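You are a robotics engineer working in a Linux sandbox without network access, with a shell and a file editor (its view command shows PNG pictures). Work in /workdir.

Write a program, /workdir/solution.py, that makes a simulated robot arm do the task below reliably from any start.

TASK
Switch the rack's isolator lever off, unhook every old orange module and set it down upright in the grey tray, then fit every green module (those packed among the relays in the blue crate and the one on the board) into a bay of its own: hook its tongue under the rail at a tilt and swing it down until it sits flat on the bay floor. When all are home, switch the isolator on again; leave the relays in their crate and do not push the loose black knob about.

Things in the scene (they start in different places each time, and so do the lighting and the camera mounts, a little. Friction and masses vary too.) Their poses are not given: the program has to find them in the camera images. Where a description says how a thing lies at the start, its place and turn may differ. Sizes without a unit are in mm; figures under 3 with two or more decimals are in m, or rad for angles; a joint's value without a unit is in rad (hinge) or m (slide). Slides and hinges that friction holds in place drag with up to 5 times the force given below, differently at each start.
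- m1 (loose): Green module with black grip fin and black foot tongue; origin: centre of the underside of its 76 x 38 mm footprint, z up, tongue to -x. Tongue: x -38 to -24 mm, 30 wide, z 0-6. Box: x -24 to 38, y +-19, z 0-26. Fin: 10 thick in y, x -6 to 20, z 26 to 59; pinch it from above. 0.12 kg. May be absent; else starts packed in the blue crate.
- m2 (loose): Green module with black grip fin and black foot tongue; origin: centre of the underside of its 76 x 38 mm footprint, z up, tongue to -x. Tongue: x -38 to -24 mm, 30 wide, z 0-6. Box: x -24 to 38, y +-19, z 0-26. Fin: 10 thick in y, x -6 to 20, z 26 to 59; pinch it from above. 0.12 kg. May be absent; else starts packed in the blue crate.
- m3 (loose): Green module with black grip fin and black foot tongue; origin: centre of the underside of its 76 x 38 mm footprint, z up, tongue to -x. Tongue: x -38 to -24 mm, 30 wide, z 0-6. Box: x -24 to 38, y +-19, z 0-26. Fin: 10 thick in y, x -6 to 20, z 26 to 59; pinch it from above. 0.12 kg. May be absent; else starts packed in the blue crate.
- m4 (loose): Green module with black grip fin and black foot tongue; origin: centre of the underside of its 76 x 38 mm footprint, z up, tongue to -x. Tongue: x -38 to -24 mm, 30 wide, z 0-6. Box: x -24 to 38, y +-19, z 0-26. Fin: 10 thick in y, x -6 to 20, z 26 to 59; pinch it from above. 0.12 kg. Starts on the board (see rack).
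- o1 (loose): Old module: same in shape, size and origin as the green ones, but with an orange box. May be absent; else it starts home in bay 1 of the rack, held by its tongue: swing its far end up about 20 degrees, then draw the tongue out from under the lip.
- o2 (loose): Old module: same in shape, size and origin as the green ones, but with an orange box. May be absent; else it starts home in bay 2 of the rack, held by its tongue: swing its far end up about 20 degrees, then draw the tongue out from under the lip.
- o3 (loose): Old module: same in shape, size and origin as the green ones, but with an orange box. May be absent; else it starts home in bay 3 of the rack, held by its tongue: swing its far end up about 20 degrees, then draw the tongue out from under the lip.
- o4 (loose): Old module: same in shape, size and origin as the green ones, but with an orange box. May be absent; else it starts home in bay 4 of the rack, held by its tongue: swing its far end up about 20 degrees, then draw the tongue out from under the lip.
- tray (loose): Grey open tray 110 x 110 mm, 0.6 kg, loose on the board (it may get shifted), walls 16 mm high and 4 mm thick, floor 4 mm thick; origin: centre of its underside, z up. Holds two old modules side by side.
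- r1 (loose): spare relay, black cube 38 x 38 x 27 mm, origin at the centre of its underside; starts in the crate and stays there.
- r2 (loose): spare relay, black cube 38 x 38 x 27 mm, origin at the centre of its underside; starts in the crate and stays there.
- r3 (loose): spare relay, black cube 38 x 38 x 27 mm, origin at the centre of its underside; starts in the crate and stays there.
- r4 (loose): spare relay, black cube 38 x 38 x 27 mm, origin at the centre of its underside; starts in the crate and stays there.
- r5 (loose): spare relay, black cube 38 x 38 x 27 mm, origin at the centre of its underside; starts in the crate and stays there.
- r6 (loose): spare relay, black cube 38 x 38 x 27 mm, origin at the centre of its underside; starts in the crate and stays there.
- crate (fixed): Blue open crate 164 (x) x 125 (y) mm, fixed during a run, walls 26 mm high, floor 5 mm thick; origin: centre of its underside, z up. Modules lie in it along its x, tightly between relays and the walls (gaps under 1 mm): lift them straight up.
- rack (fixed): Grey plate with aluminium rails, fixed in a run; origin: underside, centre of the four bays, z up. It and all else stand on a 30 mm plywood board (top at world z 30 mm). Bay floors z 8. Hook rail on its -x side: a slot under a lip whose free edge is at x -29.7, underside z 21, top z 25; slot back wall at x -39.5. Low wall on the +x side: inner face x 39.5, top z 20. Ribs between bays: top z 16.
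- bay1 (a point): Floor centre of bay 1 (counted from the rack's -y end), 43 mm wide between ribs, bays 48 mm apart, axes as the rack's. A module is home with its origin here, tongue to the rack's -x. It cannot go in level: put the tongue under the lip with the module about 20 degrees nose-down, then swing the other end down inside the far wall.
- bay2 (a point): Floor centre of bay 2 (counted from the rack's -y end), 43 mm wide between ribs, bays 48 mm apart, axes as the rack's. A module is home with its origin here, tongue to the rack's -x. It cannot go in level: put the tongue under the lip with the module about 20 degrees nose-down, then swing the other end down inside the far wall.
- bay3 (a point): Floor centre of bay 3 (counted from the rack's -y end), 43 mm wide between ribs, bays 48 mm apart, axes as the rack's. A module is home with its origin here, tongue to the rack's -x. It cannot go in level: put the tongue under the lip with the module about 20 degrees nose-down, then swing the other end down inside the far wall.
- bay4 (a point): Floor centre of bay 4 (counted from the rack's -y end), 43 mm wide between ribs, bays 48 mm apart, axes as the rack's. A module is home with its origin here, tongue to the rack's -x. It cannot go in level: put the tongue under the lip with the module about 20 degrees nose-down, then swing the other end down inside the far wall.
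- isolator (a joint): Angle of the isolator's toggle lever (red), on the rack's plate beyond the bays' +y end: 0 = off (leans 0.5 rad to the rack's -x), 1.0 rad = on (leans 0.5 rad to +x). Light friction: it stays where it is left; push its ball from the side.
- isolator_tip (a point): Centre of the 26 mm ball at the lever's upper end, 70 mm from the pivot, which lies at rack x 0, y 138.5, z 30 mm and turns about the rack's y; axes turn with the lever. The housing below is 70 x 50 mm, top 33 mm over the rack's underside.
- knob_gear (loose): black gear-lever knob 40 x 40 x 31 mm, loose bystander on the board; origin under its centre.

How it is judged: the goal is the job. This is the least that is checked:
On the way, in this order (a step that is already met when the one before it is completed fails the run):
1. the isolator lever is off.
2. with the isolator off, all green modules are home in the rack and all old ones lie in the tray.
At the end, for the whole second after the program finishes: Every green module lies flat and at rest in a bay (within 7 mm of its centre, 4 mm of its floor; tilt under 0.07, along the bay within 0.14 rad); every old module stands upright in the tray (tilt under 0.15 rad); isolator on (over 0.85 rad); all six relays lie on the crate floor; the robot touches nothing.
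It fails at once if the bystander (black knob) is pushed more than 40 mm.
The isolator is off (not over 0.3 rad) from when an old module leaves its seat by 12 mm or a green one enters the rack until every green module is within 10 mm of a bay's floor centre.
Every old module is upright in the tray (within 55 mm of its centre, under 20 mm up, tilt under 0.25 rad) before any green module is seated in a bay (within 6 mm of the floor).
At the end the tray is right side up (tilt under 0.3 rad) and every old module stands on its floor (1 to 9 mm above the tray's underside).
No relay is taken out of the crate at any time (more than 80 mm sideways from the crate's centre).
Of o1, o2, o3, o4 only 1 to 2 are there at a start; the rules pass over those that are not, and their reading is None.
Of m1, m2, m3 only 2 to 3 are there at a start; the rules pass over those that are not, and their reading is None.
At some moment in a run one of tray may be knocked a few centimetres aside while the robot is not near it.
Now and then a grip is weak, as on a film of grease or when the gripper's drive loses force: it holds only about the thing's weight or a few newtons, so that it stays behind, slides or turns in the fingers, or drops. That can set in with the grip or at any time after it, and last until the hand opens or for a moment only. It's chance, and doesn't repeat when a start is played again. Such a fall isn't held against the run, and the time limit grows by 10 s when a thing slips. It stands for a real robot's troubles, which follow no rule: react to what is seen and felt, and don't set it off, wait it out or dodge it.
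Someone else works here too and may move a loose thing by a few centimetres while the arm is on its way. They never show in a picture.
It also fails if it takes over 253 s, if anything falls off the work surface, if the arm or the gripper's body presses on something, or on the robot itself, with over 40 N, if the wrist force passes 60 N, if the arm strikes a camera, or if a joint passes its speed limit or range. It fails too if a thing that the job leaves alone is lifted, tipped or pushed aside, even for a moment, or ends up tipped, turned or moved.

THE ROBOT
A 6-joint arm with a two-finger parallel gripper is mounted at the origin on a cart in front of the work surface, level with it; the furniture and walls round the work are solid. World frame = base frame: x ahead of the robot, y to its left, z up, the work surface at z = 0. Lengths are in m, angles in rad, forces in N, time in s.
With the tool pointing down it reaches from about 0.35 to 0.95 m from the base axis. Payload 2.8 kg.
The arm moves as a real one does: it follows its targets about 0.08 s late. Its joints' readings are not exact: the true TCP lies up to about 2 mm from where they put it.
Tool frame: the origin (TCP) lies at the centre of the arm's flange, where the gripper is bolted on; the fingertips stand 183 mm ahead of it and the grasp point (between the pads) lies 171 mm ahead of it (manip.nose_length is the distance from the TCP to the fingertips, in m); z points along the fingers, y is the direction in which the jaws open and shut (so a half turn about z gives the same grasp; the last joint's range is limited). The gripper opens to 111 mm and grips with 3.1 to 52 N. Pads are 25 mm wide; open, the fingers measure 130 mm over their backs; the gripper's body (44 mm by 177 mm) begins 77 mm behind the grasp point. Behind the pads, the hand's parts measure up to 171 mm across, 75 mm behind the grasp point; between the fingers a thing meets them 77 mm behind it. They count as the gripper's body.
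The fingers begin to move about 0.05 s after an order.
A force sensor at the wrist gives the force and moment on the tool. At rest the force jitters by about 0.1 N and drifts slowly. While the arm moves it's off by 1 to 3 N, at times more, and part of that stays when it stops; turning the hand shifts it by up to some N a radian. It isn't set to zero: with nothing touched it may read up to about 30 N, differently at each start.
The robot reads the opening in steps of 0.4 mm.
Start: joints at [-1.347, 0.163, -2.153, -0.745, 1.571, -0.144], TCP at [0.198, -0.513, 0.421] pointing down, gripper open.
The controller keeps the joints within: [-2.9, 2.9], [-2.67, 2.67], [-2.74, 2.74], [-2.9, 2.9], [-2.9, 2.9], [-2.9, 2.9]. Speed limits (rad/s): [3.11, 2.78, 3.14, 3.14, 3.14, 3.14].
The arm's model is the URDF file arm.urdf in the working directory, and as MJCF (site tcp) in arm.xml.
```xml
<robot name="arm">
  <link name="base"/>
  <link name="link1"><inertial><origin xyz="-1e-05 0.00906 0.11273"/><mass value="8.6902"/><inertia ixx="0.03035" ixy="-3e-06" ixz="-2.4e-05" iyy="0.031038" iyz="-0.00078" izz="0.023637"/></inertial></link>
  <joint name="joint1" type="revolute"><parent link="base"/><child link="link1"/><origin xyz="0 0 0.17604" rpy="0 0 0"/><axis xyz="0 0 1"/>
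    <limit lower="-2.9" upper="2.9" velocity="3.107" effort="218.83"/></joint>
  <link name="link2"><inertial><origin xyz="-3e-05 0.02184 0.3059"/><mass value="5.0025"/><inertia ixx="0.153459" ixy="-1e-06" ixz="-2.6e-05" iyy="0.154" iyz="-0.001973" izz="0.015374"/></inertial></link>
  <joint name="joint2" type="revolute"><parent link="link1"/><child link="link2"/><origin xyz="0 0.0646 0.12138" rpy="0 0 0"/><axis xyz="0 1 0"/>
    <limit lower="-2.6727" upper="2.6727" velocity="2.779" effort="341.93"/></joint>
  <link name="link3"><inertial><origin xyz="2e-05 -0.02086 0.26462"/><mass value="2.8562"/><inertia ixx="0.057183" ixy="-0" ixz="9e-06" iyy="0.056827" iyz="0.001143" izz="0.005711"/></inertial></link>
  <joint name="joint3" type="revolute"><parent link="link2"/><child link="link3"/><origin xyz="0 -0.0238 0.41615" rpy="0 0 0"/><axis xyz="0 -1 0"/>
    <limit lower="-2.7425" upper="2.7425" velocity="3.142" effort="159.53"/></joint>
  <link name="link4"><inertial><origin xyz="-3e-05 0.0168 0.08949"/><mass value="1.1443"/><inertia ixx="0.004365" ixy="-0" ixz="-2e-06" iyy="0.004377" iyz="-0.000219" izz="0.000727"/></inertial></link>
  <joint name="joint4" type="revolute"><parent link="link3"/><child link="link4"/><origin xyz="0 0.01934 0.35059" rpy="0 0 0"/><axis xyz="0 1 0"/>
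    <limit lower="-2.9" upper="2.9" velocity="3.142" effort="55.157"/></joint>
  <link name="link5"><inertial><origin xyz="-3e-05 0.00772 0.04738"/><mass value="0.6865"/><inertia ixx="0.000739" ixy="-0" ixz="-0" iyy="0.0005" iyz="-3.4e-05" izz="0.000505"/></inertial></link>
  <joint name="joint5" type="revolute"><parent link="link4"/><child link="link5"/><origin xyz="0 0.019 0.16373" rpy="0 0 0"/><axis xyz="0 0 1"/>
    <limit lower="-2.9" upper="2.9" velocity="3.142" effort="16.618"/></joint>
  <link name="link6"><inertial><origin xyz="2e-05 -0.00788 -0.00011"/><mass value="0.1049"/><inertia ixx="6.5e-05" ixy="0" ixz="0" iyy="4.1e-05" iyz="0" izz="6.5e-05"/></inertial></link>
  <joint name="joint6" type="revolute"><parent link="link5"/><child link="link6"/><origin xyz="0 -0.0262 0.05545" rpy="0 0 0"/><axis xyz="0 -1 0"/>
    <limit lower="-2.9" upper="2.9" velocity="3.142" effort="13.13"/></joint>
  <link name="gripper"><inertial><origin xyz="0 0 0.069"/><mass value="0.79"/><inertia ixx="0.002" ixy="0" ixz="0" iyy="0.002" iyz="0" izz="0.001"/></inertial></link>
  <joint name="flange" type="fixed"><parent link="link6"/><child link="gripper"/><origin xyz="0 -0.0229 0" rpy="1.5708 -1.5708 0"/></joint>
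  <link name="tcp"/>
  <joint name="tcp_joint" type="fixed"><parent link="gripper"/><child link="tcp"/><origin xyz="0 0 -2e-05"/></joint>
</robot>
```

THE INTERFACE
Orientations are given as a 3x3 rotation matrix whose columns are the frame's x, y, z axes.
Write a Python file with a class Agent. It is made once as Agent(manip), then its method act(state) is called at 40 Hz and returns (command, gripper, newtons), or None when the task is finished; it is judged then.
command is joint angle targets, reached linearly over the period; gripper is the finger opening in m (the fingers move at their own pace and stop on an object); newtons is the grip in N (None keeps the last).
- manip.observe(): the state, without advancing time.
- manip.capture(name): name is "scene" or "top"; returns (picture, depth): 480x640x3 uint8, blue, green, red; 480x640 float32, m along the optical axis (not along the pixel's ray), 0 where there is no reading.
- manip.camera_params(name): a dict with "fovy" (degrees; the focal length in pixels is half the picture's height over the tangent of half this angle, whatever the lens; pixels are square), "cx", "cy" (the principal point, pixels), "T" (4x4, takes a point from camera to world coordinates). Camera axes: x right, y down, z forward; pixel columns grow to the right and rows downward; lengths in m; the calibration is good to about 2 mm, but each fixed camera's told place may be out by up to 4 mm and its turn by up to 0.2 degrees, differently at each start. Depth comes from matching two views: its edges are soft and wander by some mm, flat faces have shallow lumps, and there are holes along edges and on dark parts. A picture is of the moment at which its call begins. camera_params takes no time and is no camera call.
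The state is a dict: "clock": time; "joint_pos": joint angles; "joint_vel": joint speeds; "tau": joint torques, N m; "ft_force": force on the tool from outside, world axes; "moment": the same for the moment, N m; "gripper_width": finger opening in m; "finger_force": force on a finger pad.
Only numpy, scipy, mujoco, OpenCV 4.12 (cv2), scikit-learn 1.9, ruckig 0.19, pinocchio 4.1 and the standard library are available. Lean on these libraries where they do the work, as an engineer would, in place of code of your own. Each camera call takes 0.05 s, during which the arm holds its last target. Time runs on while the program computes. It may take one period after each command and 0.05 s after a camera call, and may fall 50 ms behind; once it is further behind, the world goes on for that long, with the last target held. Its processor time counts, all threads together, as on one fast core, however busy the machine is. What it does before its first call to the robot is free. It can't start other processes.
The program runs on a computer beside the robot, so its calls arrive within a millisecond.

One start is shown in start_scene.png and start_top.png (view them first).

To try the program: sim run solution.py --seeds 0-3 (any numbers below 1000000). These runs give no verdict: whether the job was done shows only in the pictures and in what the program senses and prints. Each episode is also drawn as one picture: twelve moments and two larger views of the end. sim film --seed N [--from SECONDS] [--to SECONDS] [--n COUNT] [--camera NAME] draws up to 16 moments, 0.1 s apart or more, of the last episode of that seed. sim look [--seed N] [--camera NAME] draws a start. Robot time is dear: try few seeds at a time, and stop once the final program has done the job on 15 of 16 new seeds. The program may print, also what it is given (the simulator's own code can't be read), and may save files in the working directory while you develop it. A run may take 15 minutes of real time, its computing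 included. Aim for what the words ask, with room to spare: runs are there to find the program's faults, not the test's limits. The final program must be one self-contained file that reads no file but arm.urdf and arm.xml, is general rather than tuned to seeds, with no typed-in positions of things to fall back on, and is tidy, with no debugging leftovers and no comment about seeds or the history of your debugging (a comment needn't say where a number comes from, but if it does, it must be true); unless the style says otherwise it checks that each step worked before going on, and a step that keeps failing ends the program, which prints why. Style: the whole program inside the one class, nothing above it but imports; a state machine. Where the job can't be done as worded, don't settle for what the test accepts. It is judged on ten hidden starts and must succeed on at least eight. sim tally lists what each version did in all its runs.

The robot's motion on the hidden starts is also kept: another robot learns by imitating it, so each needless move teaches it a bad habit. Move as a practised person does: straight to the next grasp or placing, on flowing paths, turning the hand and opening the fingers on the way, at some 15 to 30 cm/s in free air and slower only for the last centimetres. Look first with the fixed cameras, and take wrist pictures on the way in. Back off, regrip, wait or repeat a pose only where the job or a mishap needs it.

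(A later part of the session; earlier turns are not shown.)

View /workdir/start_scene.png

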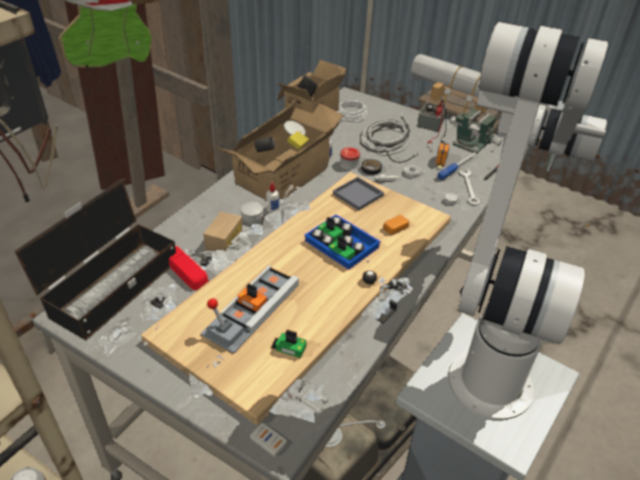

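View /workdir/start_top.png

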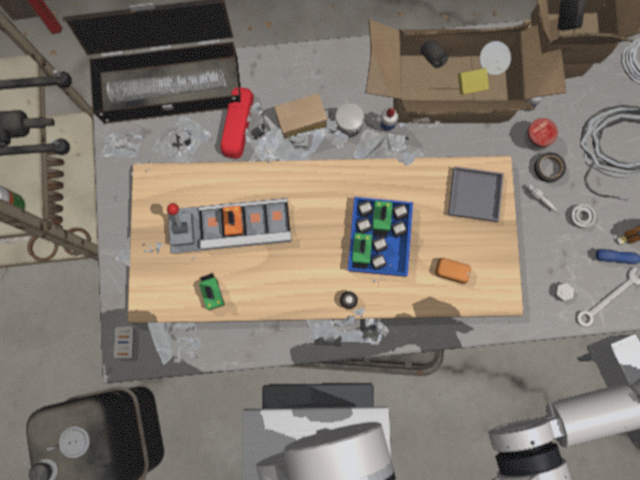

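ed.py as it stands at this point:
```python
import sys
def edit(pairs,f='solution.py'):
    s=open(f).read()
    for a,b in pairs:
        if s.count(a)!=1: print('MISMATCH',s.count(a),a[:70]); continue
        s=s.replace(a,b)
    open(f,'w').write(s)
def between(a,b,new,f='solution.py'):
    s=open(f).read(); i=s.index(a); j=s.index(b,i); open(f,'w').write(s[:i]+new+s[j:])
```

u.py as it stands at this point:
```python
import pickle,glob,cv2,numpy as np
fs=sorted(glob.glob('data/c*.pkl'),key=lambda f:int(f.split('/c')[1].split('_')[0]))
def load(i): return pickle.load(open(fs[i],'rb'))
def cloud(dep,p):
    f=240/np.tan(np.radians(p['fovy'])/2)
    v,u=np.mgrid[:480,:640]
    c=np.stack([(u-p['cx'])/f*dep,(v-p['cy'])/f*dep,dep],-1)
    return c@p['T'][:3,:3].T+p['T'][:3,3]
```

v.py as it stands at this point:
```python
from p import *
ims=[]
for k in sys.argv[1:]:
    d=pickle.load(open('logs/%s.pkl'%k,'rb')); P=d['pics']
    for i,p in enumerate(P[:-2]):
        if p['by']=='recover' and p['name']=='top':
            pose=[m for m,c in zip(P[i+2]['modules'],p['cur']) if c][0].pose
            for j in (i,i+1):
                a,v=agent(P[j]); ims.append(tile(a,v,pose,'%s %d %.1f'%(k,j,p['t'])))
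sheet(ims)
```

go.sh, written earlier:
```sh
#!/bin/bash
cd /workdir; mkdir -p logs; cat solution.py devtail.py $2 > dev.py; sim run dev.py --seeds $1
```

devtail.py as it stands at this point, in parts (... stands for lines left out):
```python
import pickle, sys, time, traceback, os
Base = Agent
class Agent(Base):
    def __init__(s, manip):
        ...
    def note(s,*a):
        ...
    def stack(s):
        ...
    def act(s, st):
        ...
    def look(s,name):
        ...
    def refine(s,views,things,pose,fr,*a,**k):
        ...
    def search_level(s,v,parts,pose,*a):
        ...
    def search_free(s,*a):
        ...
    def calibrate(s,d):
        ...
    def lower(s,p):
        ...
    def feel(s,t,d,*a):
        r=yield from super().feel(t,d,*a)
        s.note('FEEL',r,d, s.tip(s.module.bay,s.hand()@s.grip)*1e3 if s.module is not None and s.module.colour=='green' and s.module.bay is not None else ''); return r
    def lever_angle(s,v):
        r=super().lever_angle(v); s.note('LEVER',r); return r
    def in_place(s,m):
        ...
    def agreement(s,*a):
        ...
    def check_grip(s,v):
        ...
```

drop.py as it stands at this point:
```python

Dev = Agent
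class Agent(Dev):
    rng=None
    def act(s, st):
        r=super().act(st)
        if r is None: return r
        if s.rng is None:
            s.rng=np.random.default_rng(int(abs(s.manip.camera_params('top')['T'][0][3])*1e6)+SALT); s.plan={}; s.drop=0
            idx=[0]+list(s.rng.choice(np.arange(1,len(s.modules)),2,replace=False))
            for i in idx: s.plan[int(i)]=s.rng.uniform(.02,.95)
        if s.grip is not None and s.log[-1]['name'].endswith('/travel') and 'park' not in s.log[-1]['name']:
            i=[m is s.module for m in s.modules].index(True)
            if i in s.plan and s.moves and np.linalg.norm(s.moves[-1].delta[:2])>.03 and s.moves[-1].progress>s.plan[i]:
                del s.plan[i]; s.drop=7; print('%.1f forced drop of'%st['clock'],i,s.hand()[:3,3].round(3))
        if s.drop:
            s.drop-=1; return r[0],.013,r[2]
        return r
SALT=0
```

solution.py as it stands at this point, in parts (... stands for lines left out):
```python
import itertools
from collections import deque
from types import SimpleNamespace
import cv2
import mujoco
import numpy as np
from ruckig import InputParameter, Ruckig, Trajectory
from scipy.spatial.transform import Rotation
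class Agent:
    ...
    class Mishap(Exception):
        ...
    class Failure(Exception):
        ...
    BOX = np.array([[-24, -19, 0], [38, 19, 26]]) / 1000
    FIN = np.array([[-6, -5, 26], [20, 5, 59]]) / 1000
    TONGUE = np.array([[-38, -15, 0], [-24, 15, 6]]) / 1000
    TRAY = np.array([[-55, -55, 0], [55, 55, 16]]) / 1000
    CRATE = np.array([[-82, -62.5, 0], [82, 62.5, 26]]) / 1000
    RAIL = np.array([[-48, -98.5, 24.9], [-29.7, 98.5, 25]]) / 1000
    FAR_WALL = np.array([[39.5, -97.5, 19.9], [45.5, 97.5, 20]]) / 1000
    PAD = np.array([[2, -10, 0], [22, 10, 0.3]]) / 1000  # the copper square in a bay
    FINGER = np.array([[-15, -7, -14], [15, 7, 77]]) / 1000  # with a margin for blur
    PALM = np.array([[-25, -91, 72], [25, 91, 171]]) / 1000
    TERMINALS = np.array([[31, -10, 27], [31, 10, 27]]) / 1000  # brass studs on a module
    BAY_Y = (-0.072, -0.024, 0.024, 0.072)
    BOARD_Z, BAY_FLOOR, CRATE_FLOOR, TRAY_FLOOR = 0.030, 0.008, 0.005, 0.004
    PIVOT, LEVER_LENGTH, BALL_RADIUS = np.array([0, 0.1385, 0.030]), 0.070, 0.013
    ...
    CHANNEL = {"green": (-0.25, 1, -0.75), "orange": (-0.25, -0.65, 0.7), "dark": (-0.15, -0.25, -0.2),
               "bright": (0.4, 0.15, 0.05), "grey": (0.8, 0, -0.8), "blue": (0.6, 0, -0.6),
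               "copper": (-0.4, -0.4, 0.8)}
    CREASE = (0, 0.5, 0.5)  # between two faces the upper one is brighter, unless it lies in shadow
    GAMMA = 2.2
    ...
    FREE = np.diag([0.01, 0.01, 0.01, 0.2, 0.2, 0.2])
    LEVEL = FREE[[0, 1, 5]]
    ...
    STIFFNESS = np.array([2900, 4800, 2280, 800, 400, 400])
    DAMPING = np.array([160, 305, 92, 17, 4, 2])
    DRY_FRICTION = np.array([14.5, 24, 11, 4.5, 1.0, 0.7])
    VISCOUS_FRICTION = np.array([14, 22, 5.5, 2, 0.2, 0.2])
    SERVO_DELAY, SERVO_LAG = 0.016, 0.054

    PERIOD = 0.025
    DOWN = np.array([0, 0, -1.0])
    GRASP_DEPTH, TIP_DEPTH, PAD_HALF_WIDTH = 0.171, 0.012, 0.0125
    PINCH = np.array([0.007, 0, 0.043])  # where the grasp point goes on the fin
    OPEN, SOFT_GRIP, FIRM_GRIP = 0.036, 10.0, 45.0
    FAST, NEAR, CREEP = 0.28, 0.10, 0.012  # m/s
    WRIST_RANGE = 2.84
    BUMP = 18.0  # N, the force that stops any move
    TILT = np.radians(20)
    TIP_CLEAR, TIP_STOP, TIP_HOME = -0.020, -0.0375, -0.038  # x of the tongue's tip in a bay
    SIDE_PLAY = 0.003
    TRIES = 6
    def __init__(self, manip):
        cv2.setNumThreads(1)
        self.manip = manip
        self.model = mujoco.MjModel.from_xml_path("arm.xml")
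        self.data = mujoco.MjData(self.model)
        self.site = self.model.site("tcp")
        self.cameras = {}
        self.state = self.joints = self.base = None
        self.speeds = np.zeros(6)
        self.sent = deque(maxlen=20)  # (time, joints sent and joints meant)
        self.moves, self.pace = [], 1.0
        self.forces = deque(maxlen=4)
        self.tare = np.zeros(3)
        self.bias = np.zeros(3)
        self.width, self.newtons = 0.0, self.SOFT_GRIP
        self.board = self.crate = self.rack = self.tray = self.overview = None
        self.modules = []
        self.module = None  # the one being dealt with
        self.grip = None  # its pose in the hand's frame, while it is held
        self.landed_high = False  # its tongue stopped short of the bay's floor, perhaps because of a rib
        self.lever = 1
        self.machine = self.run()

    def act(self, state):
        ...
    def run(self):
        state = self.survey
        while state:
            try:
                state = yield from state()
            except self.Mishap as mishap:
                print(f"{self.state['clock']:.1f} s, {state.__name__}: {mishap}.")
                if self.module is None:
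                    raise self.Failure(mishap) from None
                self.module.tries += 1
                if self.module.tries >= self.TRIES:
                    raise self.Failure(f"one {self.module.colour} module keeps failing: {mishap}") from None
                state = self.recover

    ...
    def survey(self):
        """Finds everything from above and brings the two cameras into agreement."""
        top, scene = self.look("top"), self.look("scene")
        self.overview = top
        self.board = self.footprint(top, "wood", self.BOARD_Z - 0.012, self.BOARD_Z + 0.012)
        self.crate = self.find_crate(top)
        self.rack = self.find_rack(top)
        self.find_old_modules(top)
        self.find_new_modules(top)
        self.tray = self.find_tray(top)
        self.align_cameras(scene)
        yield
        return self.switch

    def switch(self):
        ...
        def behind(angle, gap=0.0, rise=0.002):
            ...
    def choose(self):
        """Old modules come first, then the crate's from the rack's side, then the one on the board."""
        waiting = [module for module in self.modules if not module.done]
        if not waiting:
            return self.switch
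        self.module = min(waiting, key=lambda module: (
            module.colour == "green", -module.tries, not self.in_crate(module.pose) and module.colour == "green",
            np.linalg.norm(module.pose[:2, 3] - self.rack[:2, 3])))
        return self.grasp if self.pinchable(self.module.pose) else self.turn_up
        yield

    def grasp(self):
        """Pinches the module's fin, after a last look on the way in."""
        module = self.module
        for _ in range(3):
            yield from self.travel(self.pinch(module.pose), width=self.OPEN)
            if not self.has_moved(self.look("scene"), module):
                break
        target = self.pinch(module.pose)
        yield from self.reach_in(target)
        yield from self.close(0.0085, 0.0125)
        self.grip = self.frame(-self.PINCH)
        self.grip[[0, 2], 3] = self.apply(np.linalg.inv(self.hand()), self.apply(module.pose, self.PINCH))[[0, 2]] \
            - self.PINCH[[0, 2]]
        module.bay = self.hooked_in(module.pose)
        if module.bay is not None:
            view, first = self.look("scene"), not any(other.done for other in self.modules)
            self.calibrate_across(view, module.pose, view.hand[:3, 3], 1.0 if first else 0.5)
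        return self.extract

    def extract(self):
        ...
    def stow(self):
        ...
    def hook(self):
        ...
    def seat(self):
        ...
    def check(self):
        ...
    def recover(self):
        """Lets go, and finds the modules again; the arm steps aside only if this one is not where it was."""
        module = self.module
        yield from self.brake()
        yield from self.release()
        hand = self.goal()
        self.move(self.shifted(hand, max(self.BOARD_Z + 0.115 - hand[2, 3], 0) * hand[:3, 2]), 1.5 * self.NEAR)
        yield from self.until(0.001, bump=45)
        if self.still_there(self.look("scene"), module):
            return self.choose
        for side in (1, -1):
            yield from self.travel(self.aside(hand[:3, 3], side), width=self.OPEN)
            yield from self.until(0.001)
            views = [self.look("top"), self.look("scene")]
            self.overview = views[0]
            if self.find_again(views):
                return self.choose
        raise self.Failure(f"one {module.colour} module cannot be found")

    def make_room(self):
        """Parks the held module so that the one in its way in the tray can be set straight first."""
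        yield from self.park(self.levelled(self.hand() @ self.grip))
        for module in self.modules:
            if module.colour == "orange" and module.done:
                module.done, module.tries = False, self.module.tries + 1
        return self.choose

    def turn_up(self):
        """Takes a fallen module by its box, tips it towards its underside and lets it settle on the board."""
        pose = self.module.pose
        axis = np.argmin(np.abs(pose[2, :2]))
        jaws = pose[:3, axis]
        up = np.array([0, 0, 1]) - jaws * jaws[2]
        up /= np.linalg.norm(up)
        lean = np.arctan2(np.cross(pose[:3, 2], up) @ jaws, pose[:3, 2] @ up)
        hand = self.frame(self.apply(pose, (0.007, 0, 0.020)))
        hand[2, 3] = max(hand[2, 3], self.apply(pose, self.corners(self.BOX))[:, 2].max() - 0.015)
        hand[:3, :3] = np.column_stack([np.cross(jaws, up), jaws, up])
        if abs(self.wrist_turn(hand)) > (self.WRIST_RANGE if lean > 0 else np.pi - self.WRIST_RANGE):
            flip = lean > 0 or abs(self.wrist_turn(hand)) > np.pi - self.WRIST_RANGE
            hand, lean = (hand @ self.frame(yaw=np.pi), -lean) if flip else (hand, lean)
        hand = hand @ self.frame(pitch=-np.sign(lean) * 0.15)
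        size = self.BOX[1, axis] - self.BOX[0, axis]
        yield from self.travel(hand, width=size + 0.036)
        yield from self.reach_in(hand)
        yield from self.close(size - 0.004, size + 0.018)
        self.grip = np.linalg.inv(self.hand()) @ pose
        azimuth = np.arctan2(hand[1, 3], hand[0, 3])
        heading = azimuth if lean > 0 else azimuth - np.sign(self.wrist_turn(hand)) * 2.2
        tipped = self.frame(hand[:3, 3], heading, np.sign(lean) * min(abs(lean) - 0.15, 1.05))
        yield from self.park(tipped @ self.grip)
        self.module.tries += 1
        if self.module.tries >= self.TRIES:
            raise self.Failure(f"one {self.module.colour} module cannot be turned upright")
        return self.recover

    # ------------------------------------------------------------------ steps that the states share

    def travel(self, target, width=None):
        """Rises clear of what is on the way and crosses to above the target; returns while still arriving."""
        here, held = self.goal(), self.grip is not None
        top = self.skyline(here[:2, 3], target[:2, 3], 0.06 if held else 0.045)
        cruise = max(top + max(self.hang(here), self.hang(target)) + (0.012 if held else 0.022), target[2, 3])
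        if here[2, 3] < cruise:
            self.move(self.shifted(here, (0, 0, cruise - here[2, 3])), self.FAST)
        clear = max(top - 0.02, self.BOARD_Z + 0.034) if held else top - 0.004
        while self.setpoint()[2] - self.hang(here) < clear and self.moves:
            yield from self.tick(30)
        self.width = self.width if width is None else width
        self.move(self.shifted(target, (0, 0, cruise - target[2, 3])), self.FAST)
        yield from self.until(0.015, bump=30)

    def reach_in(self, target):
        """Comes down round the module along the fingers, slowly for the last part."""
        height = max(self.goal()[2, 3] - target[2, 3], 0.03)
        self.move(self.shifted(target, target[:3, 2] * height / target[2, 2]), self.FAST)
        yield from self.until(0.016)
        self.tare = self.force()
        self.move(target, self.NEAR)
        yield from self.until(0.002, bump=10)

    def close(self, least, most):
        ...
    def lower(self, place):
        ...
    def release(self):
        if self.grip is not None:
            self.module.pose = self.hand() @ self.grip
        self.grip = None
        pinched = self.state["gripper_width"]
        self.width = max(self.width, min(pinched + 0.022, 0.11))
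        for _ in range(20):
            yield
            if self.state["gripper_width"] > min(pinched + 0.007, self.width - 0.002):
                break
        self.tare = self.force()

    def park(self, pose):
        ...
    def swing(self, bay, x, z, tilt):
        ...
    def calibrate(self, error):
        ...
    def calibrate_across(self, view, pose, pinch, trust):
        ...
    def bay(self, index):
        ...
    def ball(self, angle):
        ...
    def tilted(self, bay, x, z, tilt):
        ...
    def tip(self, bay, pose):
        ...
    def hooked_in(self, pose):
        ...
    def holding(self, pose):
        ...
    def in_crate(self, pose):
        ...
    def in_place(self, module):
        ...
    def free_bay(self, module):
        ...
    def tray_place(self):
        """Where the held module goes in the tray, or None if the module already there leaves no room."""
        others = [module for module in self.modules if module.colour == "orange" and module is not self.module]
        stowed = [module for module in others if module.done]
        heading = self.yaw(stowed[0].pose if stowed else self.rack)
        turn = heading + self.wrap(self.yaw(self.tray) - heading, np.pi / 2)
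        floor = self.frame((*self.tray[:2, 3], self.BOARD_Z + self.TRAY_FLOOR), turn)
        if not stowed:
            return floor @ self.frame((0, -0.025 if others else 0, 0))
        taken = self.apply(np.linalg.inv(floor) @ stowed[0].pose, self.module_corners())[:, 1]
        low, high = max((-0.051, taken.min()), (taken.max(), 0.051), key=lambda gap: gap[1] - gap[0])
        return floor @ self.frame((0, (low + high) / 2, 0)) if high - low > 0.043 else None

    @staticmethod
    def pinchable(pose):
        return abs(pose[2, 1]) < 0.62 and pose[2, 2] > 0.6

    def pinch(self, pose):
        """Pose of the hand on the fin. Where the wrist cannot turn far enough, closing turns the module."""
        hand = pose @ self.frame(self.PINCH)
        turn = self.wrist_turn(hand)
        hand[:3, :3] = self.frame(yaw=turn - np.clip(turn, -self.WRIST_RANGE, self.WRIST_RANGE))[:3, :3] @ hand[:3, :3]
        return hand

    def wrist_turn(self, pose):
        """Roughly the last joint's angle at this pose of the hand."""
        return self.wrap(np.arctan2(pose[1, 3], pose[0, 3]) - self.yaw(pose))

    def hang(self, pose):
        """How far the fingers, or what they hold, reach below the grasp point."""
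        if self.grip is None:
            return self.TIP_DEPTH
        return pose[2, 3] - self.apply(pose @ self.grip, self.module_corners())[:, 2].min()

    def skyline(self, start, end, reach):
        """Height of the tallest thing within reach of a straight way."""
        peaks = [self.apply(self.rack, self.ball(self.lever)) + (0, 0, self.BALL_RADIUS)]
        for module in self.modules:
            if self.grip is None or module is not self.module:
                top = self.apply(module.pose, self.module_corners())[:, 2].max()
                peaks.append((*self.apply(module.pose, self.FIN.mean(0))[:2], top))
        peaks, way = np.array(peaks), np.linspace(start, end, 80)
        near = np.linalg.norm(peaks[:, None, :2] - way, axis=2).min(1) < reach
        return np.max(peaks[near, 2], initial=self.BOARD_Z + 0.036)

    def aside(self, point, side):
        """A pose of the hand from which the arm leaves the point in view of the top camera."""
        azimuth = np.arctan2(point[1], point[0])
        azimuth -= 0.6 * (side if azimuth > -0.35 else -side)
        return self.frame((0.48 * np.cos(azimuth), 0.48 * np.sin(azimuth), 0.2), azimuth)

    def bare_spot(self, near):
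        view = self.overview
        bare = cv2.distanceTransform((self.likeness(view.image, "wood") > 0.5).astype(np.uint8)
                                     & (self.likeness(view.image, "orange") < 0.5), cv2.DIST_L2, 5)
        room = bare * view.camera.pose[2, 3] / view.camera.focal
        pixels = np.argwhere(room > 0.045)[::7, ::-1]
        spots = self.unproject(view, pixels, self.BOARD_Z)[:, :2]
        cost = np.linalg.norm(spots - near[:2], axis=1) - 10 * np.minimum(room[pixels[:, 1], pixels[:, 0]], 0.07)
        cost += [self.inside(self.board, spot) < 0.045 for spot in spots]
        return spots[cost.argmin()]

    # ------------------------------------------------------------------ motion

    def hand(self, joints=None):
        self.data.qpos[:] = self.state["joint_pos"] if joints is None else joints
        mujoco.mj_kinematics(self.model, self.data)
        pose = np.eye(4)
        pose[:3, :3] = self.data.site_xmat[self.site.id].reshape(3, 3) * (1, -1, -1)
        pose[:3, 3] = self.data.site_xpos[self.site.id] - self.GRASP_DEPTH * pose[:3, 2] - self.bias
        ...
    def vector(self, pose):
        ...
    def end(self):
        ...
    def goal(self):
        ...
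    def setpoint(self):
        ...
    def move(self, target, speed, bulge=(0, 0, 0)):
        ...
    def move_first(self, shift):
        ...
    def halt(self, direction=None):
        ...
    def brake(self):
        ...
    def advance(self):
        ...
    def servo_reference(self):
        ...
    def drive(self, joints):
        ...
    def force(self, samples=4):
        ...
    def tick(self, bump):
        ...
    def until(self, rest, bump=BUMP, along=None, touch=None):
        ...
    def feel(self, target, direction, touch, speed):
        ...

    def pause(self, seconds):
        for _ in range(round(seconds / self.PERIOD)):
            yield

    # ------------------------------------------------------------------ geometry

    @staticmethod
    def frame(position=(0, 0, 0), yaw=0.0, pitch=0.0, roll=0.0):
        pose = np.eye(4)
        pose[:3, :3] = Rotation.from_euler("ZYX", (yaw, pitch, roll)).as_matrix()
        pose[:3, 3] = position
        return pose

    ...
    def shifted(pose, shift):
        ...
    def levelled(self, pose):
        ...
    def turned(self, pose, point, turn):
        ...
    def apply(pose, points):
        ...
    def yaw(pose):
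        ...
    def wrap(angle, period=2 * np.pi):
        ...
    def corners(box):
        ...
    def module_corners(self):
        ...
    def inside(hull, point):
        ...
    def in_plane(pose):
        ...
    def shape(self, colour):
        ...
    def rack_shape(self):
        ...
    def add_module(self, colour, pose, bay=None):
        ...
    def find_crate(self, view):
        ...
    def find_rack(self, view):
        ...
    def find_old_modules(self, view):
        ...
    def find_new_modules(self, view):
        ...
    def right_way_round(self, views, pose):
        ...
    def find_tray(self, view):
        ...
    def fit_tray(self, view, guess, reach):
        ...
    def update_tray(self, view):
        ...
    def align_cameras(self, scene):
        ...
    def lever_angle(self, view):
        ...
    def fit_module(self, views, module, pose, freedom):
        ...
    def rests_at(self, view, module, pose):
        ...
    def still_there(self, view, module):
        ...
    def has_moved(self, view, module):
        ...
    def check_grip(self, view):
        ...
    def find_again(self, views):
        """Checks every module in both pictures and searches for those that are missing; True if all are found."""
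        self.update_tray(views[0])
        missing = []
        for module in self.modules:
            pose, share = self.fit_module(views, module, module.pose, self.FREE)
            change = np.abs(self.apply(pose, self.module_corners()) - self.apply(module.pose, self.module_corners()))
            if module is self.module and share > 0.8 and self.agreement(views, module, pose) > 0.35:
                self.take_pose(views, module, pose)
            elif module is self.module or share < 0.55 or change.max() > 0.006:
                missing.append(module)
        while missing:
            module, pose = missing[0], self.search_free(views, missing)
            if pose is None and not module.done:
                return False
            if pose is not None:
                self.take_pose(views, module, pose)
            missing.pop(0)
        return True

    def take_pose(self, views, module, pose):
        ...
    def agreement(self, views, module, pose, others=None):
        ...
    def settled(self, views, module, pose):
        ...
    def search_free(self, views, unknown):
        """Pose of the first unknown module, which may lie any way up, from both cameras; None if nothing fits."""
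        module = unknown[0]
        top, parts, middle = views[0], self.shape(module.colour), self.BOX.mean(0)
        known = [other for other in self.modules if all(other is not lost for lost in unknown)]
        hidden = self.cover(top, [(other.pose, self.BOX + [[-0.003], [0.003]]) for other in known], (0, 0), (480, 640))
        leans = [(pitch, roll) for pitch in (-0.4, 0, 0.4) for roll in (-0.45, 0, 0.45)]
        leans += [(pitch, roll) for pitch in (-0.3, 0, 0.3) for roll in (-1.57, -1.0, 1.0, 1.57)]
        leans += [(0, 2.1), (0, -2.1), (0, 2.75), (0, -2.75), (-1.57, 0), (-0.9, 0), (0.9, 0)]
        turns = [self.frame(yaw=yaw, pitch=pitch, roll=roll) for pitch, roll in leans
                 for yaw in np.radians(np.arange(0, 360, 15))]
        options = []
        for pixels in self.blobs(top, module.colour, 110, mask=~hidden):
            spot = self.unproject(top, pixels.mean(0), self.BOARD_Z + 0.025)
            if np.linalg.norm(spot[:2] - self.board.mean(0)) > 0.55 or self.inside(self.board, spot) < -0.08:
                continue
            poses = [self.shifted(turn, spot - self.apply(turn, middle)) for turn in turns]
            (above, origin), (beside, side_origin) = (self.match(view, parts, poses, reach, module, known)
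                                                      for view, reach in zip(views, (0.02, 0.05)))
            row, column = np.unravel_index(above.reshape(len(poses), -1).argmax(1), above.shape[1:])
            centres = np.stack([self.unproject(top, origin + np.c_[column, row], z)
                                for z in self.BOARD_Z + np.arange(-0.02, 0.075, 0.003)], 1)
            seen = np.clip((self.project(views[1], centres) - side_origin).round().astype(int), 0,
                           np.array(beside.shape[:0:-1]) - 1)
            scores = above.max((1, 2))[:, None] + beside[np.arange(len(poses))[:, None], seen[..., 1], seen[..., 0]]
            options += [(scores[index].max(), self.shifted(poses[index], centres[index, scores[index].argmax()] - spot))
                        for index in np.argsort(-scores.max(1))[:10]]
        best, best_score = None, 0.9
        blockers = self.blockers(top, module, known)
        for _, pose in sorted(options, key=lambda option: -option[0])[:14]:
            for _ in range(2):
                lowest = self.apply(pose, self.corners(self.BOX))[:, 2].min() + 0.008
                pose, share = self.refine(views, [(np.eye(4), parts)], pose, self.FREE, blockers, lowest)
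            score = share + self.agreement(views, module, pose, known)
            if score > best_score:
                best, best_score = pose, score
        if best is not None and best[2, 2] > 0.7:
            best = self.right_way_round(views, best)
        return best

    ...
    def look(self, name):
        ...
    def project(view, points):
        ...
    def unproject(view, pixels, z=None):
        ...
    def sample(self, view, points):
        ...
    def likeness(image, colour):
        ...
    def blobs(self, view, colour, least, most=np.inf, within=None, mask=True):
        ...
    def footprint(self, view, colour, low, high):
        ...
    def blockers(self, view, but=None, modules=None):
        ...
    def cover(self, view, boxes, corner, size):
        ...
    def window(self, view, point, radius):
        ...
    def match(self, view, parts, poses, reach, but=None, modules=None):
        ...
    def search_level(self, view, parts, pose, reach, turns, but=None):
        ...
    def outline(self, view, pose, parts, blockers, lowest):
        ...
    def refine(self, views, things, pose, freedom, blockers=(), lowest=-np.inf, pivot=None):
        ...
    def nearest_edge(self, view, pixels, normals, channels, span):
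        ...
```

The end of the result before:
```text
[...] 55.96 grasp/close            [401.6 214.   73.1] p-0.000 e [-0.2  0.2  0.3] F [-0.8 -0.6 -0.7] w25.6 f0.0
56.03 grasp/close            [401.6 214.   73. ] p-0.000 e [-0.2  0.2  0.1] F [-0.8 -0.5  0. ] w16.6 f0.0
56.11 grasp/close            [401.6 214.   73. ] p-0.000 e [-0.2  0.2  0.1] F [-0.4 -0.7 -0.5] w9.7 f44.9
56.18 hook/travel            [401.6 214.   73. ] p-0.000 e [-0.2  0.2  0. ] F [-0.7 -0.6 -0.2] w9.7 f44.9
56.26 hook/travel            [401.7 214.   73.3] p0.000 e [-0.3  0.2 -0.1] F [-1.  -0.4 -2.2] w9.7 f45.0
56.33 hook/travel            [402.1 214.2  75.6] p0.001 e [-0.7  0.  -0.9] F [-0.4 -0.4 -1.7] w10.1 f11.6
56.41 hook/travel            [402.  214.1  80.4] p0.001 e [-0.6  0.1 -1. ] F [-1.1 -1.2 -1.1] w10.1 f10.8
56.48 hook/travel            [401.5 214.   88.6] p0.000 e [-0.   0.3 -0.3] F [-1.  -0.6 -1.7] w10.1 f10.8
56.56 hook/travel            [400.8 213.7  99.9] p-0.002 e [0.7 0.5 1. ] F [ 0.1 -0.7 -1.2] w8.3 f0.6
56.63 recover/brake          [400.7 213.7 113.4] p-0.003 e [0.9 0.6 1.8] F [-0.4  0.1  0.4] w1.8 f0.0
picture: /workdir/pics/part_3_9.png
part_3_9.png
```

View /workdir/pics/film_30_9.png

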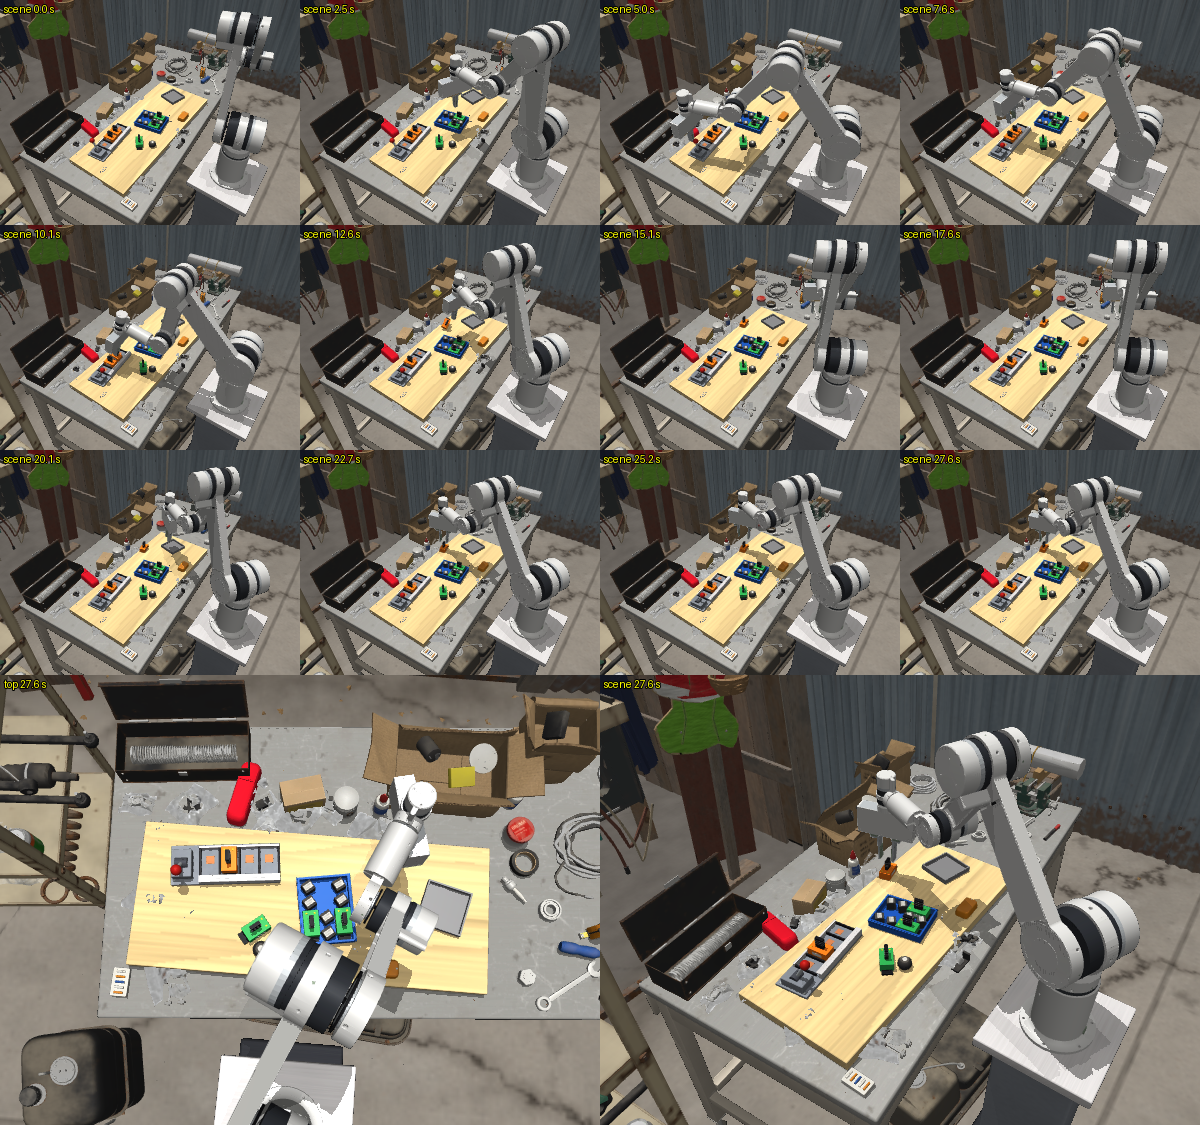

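```bash
cd /workdir; python - <<'E'
from ed import *
between("    def turn_up","    # ------------------------------------------------------------------ steps that",'''    def turn_up(self):
        """Takes a fallen module by its box, tips it towards its underside and lets it settle on the board."""
        module = self.module
        _, hand, lean, size = self.box_grasp(module.pose)
        yield from self.travel(hand, width=size + 0.034)
        yield from self.reach_in(hand)
        yield from self.close(size - 0.005, size + 0.018)
        self.grip = np.linalg.inv(self.hand()) @ module.pose
        yield from self.park(np.clip(lean, -0.85, 0.85))
        self.count_try("it does not come to stand upright")
        return self.recover

''')
between("    def park","    def swing",'''    def park(self, pitch):
        """Sets the held module down on the nearest bare part of the board, with the hand at this pitch."""
        hand = self.parking_place(pitch)
        yield from self.travel(hand)
        yield from self.lower(hand @ self.grip)
        yield from self.release()

''')
between("    @staticmethod\n    def pinchable","    def wrist_turn",'''    def pinch(self, pose):
        """Pose of the hand on the fin, leaning no more than it does in the rack."""
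        pitch = np.arctan2(-pose[2, 0], pose[2, 2])
        spare = np.clip(pitch, -self.TILT, self.TILT) - pitch
        return pose @ self.frame(self.PINCH + (0, 0, 0.006 * abs(spare)), pitch=spare)

    def within_range(self, hand):
        """Where the wrist cannot turn far enough it stops short, and closing turns the module the rest."""
        turn = self.wrist_turn(hand)
        return self.turned(hand, (0, 0, 0), (0, 0, turn - np.clip(turn, -self.WRIST_RANGE, self.WRIST_RANGE)))

    def pinchable(self, module):
        """Whether a module that had a mishap is better taken by its fin than by its box."""
        if abs(module.pose[2, 1]) > 0.55 or module.pose[2, 2] < 0.6:
            return False
        crowding = self.crowding(self.within_range(self.pinch(module.pose)), self.OPEN)
        return crowding < 12 or crowding < self.box_grasp(module.pose)[0]

    def box_grasp(self, pose):
        """The freest grasp on the box from above: crowding, hand, pitch that sets the module upright, width."""
        options = []
        top = self.apply(pose, self.corners(self.BOX))[:, 2].max()
        for axis, side in itertools.product((0, 1), (1, -1)):
            jaws = side * pose[:3, axis]
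            ahead = np.cross(jaws, (0, 0, 1)) / max(np.linalg.norm(jaws[:2]), 1e-6)
            hand = self.frame(self.apply(pose, (0.007, 0, 0.023)))
            hand[:3, :3] = np.column_stack([ahead, jaws, np.cross(ahead, jaws)])
            hand[2, 3] = max(hand[2, 3], top - 0.015)
            if abs(jaws[2]) > 0.75 or abs(self.wrist_turn(hand)) > self.WRIST_RANGE:
                continue
            lean = -np.arctan2(pose[:3, 2] @ ahead, pose[:3, 2] @ hand[:3, 2])
            head_start = np.clip(lean / 8, -0.15, 0.15)
            hand, size = hand @ self.frame(pitch=-head_start), np.ptp(self.BOX[:, axis])
            cost = self.crowding(hand, size + 0.034) + 20 * abs(jaws[2]) + 2 * (lean < 0)
            options.append((cost, hand, lean - head_start, size))
        return min(options, key=lambda option: option[0])

    def crowding(self, hand, width):
        """How many points of the last overview lie where the hand would be, leaving out the module itself."""
        points = self.apply(np.linalg.inv(hand), self.cloud)
        x, y, z = np.abs(points[:, 0]), np.abs(points[:, 1]), points[:, 2]
        fingers = (x < self.PAD_HALF_WIDTH) & (np.abs(y - width / 2 - 0.005) < 0.006) & (z > 0.005 - self.TIP_DEPTH)
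        body = (x < 0.034) & (y < 0.1) & (z > 0.066)
        own = self.apply(np.linalg.inv(self.module.pose), self.cloud[(fingers | body) & (z < 0.24)])
        away = [np.any((own < box[0] - 0.008) | (own > box[1] + 0.008), 1) for box, _ in self.shape(None)]
        return np.all(away, 0).sum()

''')
between("    def aside","    # ------------------------------------------------------------------ motion",'''    def aside(self, point, turn):
        """A pose of the hand, turned away from the scene camera, that leaves the point in view of both cameras."""
        azimuth = max(np.arctan2(point[1], point[0]) - turn, -1.25)
        return self.frame((0.5 * np.cos(azimuth), 0.5 * np.sin(azimuth), 0.23), azimuth)

    def parking_place(self, pitch):
        """Pose of the hand that stands the held module on bare board, nearby, with the hand leaning outwards."""
        view, here = self.overview, self.goal()
        bare = (self.likeness(view.image, "wood") > 0.5) & (self.likeness(view.image, "orange") < 0.5)
        room = cv2.distanceTransform(bare.astype(np.uint8), cv2.DIST_L2, 5) * view.camera.pose[2, 3] / view.camera.focal
        pixels = 8 * np.argwhere(room[::8, ::8] > 0.04)[:, ::-1]
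        spots = self.unproject(view, pixels, self.BOARD_Z)[:, :2]
        cost = np.linalg.norm(spots - here[:2, 3], axis=1) - 12 * np.minimum(room[pixels[:, 1], pixels[:, 0]], 0.065)
        for spot in spots[np.argsort(cost)]:
            if self.inside(self.board, spot) < 0.045:
                continue
            for turn in (0, 0.5, -0.5, 1, -1) if pitch > -self.TILT else (2.6, -2.6, 2.1, -2.1):
                hand = self.frame((*spot, 0), np.arctan2(spot[1], spot[0]) + turn, pitch)
                hand[2, 3] = self.BOARD_Z + self.hang(hand)
                if self.crowding(hand, self.state["gripper_width"] + 0.022) < 5:
                    return hand
        raise self.Failure("there is no room on the board to set the module down")

''')
edit([
("        return self.grasp if self.pinchable(self.module.pose) else self.turn_up","        return self.grasp if not self.module.tries or self.pinchable(self.module) else self.turn_up"),
('''            yield from self.travel(self.pinch(module.pose), width=self.OPEN)
''','''            yield from self.travel(self.within_range(self.pinch(module.pose)), width=self.OPEN)
'''),
("        yield from self.reach_in(target)\n","        yield from self.reach_in(self.within_range(target))\n"),
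('''        self.grip = self.frame(-self.PINCH)
        self.grip[[0, 2], 3] = self.apply(np.linalg.inv(self.hand()), self.apply(module.pose, self.PINCH))[[0, 2]] \\
            - self.PINCH[[0, 2]]
''','''        short = self.apply(np.linalg.inv(self.hand()), target[:3, 3]) * (1, 0, 1)
        self.grip = self.frame(short) @ np.linalg.inv(target) @ module.pose
'''),
("        yield from self.park(self.levelled(self.hand() @ self.grip))\n","        yield from self.park(0)\n"),
('''                self.module.tries += 1
                if self.module.tries >= self.TRIES:
                    raise self.Failure(f"one {self.module.colour} module keeps failing: {mishap}") from None
                state = self.recover
''','''                self.count_try(mishap)
                state = self.recover

    def count_try(self, reason):
        if self.module is None:
            raise self.Failure(reason)
        self.module.tries += 1
        if self.module.tries >= self.TRIES:
            raise self.Failure(f"one {self.module.colour} module keeps failing: {reason}")
'''),
('''                if self.module is None:
                    raise self.Failure(mishap) from None
''',''),
("TRIES = 6","TRIES = 7"),
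('''        module = self.module
        yield from self.brake()
''','''        module, bumped = self.module, np.linalg.norm(self.force(1) - self.tare) > 8
        yield from self.brake()
'''),
('''        if self.still_there(self.look("scene"), module):
            return self.choose
        for side in (1, -1):
            yield from self.travel(self.aside(hand[:3, 3], side), width=self.OPEN)
''','''        if not bumped and self.still_there(self.look("scene"), module):
            return self.choose
        for turn in (0.6, 2.0):
            yield from self.travel(self.aside(hand[:3, 3], turn), width=self.OPEN)
'''),
("            self.overview = views[0]\n","            self.take_overview(views)\n"),
("        self.overview = top\n",""),
("        self.align_cameras(scene)\n","        self.align_cameras(scene)\n        self.take_overview([top, scene])\n        self.decoys = self.find_decoys(top)\n"),
("self.tray = self.overview = None","self.tray = None\n        self.overview = self.cloud = self.decoys = None"),
('''        self.move(target, self.NEAR)
        yield from self.until(0.002, bump=10)''','''        self.move(target, 0.35 * self.NEAR if self.module.tries else self.NEAR)
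        yield from self.until(0.002, bump=9)'''),
('''            yield from self.tick(30)
''','''            yield from self.tick(30)
            if held and self.state["finger_force"] < self.WEAK_GRIP:
                yield from self.brake()
                yield from self.feel(here, self.DOWN, 5.0, self.NEAR / 2)
                raise self.Mishap("the grip went weak on lifting")
'''),
("    OPEN, SOFT_GRIP, FIRM_GRIP = 0.036, 10.0, 45.0","    OPEN = 0.036\n    SOFT_GRIP, WEAK_GRIP, FIRM_GRIP = 10.0, 13.0, 45.0  # N"),
('''        if self.grip is not None:
            self.module.pose = self.hand() @ self.grip
        self.grip = None
''','''        if self.grip is not None:
            pose = self.hand() @ self.grip
            if np.abs(pose - self.module.pose)[:3, 3].max() > 0.003 or abs(pose[2, 0] - self.module.pose[2, 0]) > 0.05:
                self.module.pose = pose
        self.grip = None
'''),
('''    def lever_angle''','''    def find_decoys(self, view):
        """Mask of what is orange in the top picture but is neither a module nor the rack."""
        rack = np.array([[-0.06, -0.11, 0], [0.06, 0.11, 0.04]])
        orange = (self.likeness(view.image, "orange") > 0.5) & ~self.cover(view, [(self.rack, rack)], (0, 0), (480, 640))
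        patches = cv2.morphologyEx(orange.astype(np.uint8), cv2.MORPH_OPEN, np.ones((5, 5), np.uint8))
        return cv2.dilate(patches, np.ones((5, 5), np.uint8)) > 0

    def take_overview(self, views):
        """Keeps the top picture and the points that stand above the board, for planning after a mishap."""
        self.overview = views[0]
        points = np.concatenate([self.unproject(view, np.argwhere(view.depth > 0)[::2, ::-1]) for view in views])
        near = np.all(np.abs(points[:, :2] - self.board.mean(0)) < (0.4, 0.6), 1)
        self.cloud = points[near & (points[:, 2] > self.BOARD_Z + 0.008) & (points[:, 2] < 0.26)]

    def lever_angle'''),
("mask=~hidden):","mask=~(hidden | self.decoys & (module.colour == \"orange\"))):"),
("best, best_score = None, 0.9","best, best_score = None, 1.1"),
('''            elif module is self.module or share < 0.55 or change.max() > 0.006:
''','''            elif module is self.module or in_view and (share < 0.55 or change.max() > 0.006):
'''),
('''            if module is self.module and share > 0.8''','''            in_view = all(self.window(view, module.pose[:3, 3], 0.04).free.mean() > 0.8 for view in views)
            if module is self.module and share > 0.8'''),
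("heading = self.yaw(stowed[0].pose if stowed else self.rack)","heading = self.yaw(stowed[0].pose) if stowed else 0"),
])
edit([("    def act(s, st):\n        t=","""    def crowding(s,h,w):
        r=super().crowding(h,w)
        if sys._getframe(1).f_code.co_name!='parking_place': s.note('   crowd',sys._getframe(1).f_code.co_name,r)
        return r
    def dump(s):
        key=int(abs(s.manip.camera_params('top')['T'][0][3])*1e6)
        open('logs/%d.txt'%key,'w').write('\\n'.join(s.notes)+'\\n')
    def act(s, st):
        if len(s.log)%20==5: s.dump()
        t=""")],'devtail.py')
E
cat > v.py <<'E'
from u import *
from solution import *
class M:
    def __init__(s,d): s.d=d
    def capture(s,n): return s.d[n][0]
    def observe(s): return s.d['st']
    def camera_params(s,n): return s.d[n+'_p']
import time
for i in range(0,14,2):
    d=load(i); a=Agent(M(d)); t=time.time(); a.act(d['st']); t=time.time()-t
    c=a.cloud; m=(c[:,2]>.13)&(c[:,0]>.6)&(c[:,1]<0.1)&(c[:,1]>-.5); 
    o=[]
    for mod in a.modules: a.module=mod; o.append((int(a.crowding(a.pinch(mod.pose),a.OPEN)),int(a.box_grasp(mod.pose)[0])))
    a.decoys[:]=False; a.add_module('orange',a.frame((1,1,1))); sc=[]
    r=a.refine
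    def ag(*x): v=Agent.agreement(a,*x); sc[-1]+=v; return v
    def rf(*x): p,s=r(*x); sc.append(s); return p,s
    a.agreement=ag;a.refine=rf
    p=a.search_free([a.look('top'),a.look('scene')],[a.modules[-1]])
    print(i,round(t,2),'flap x',np.percentile(c[m,0],1).round(3),o,'decoy score',round(max(sc),2))
E
python v.py; ./go.sh 8-10 drop.py
```

```text
0 0.13 flap x 0.747 [(2, 0), (2, 22), (1, 18), (1, 0)] decoy score 1.44
2 0.13 flap x 0.752 [(0, 0), (1, 47), (0, 0), (2, 26)] decoy score 1.37
4 0.13 flap x 0.744 [(0, 23), (0, 10), (0, 0), (2, 35), (0, 34)] decoy score 1.4
6 0.14 flap x 0.753 [(0, 0), (0, 0), (0, 33), (4, 34), (2, 16), (0, 0)] decoy score 1.39
8 0.13 flap x 0.752 [(0, 2), (1, 35), (4, 2), (6, 12), (1, 42)] decoy score 1.46
10 0.13 flap x 0.748 [(0, 0), (0, 13), (5, 10), (3, 23), (0, 0)] decoy score 1.27
12 0.14 flap x 0.747 [(0, 20), (1, 16), (0, 0), (0, 35), (1, 34), (4, 22)] decoy score 1.35
seed 8: stopped at 123.38 s: the program stopped with an error, or used up its computing time (123.38 s, 10.08 s of it while the program computed)
  peaks (forces smoothed over 0.04 s; joint_speed as a share of its limit): {'wrist_N': 20.33, 'joint_speed': 0.73}; upsets: ['m4 was moved 16 mm at 7.5 s', 'tray knocked at 28.3 s']
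  printed:
    Traceback (most recent call last):
      File "/workdir/dev.py", line 1410, in act
        r=super().act(st)
      File "/workdir/dev.py", line 1370, in act
        pickle.dump(dict(log=s.log,pics=s.pics,notes=s.notes,params={n:s.manip.camera_params(n) for n in('top','scene')}),open('logs/%d.pkl'%key,'wb'))
        ~~~~~~~~~~~^^^^^^^^^^^^^^^^^^^^^^^^^^^^^^^^^^^^^^^^^^^^^^^^^^^^^^^^^^^^^^^^^^^^^^^^^^^^^^^^^^^^^^^^^^^^^^^^^^^^^^^^^^^^^^^^^^^^^^^^^^^^^^^^^^^^
    OSError: [Errno 27] File too large
    12.8 forced drop of 0 [ 0.568 -0.267  0.162]
    13.1 s, stow: the module slipped out of the fingers.
    26.8 s, stow: the hand met something.
    41.7 forced drop of 4 [ 0.536 -0.148  0.142]
    42.0 s, hook: the module slipped out of the fingers.
    69.8 forced drop of 3 [ 0.606 -0.181  0.155]
    70.1 s, hook: the module slipped out of the fingers.
    91.5 s, seat: the hand met something.
    key 246590 done [np.True_, True, True, True, True] tries [2, 0, 0, 3, 2] lever 1 bias [1.2 1.1 0. ]
seed 9: stopped at 110.25 s: the program stopped with an error, or used up its computing time (110.25 s, 4.55 s of it while the program computed)
  peaks (forces smoothed over 0.04 s; joint_speed as a share of its limit): {'wrist_N': 15.4, 'joint_speed': 0.63}; upsets: ['m4 was moved 22 mm at 2.7 s', 'tray knocked at 41.4 s']
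  printed:
    Traceback (most recent call last):
      File "/workdir/dev.py", line 1410, in act
        r=super().act(st)
      File "/workdir/dev.py", line 1370, in act
        pickle.dump(dict(log=s.log,pics=s.pics,notes=s.notes,params={n:s.manip.camera_params(n) for n in('top','scene')}),open('logs/%d.pkl'%key,'wb'))
        ~~~~~~~~~~~^^^^^^^^^^^^^^^^^^^^^^^^^^^^^^^^^^^^^^^^^^^^^^^^^^^^^^^^^^^^^^^^^^^^^^^^^^^^^^^^^^^^^^^^^^^^^^^^^^^^^^^^^^^^^^^^^^^^^^^^^^^^^^^^^^^^
    OSError: [Errno 27] File too large
    12.3 forced drop of 0 [ 0.59  -0.059  0.164]
    12.6 s, stow: the module slipped out of the fingers.
    38.9 forced drop of 1 [ 0.577 -0.138  0.16 ]
    39.2 s, stow: the module slipped out of the fingers.
    52.7 s, stow: the hand met something.
    61.5 s, check: the module does not rest where it belongs.
    71.8 s, check: the module does not rest where it belongs.
    84.7 s, check: the module does not rest where it belongs.
    97.5 s, check: the module does not rest where it belongs.
    110.2 s, check: the module does not rest where it belongs.
    Stopped: one orange module keeps failing: the module does not rest where it belongs.
    key 244010 done [np.True_, np.False_, False, False, False] tries [2, 7, 0, 0, 0] lever 0 bias [-5.6 -1.1  0. ]
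seed 10: stopped at 90.17 s: the program stopped with an error, or used up its computing time (90.17 s, 4.47 s of it while the program computed)
  peaks (forces smoothed over 0.04 s; joint_speed as a share of its limit): {'wrist_N': 15.85, 'joint_speed': 0.72}; upsets: ['tray knocked at 49.7 s']
  printed:
    Traceback (most recent call last):
      File "/workdir/dev.py", line 1410, in act
        r=super().act(st)
      File "/workdir/dev.py", line 1370, in act
        pickle.dump(dict(log=s.log,pics=s.pics,notes=s.notes,params={n:s.manip.camera_params(n) for n in('top','scene')}),open('logs/%d.pkl'%key,'wb'))
        ~~~~~~~~~~~^^^^^^^^^^^^^^^^^^^^^^^^^^^^^^^^^^^^^^^^^^^^^^^^^^^^^^^^^^^^^^^^^^^^^^^^^^^^^^^^^^^^^^^^^^^^^^^^^^^^^^^^^^^^^^^^^^^^^^^^^^^^^^^^^^^^
    OSError: [Errno 27] File too large
    12.7 forced drop of 0 [ 0.562 -0.235  0.162]
    13.1 s, stow: the module slipped out of the fingers.
    41.8 forced drop of 3 [0.491 0.065 0.148]
    42.2 s, hook: the module slipped out of the fingers.
    66.0 forced drop of 4 [0.522 0.166 0.156]
    66.4 s, hook: the module slipped out of the fingers.
    74.8 s, hook: the grip went weak on lifting.
    key 260135 done [np.True_, np.True_, True, True, True] tries [1, 0, 0, 1, 2] lever 1 bias [-0.4 -1.2  0. ]
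seed 8 drawn, picture: /workdir/pics/film_33_8.png
seed 9 drawn, picture: /workdir/pics/film_33_9.png
seed 10 drawn, picture: /workdir/pics/film_33_10.png
3 run
```

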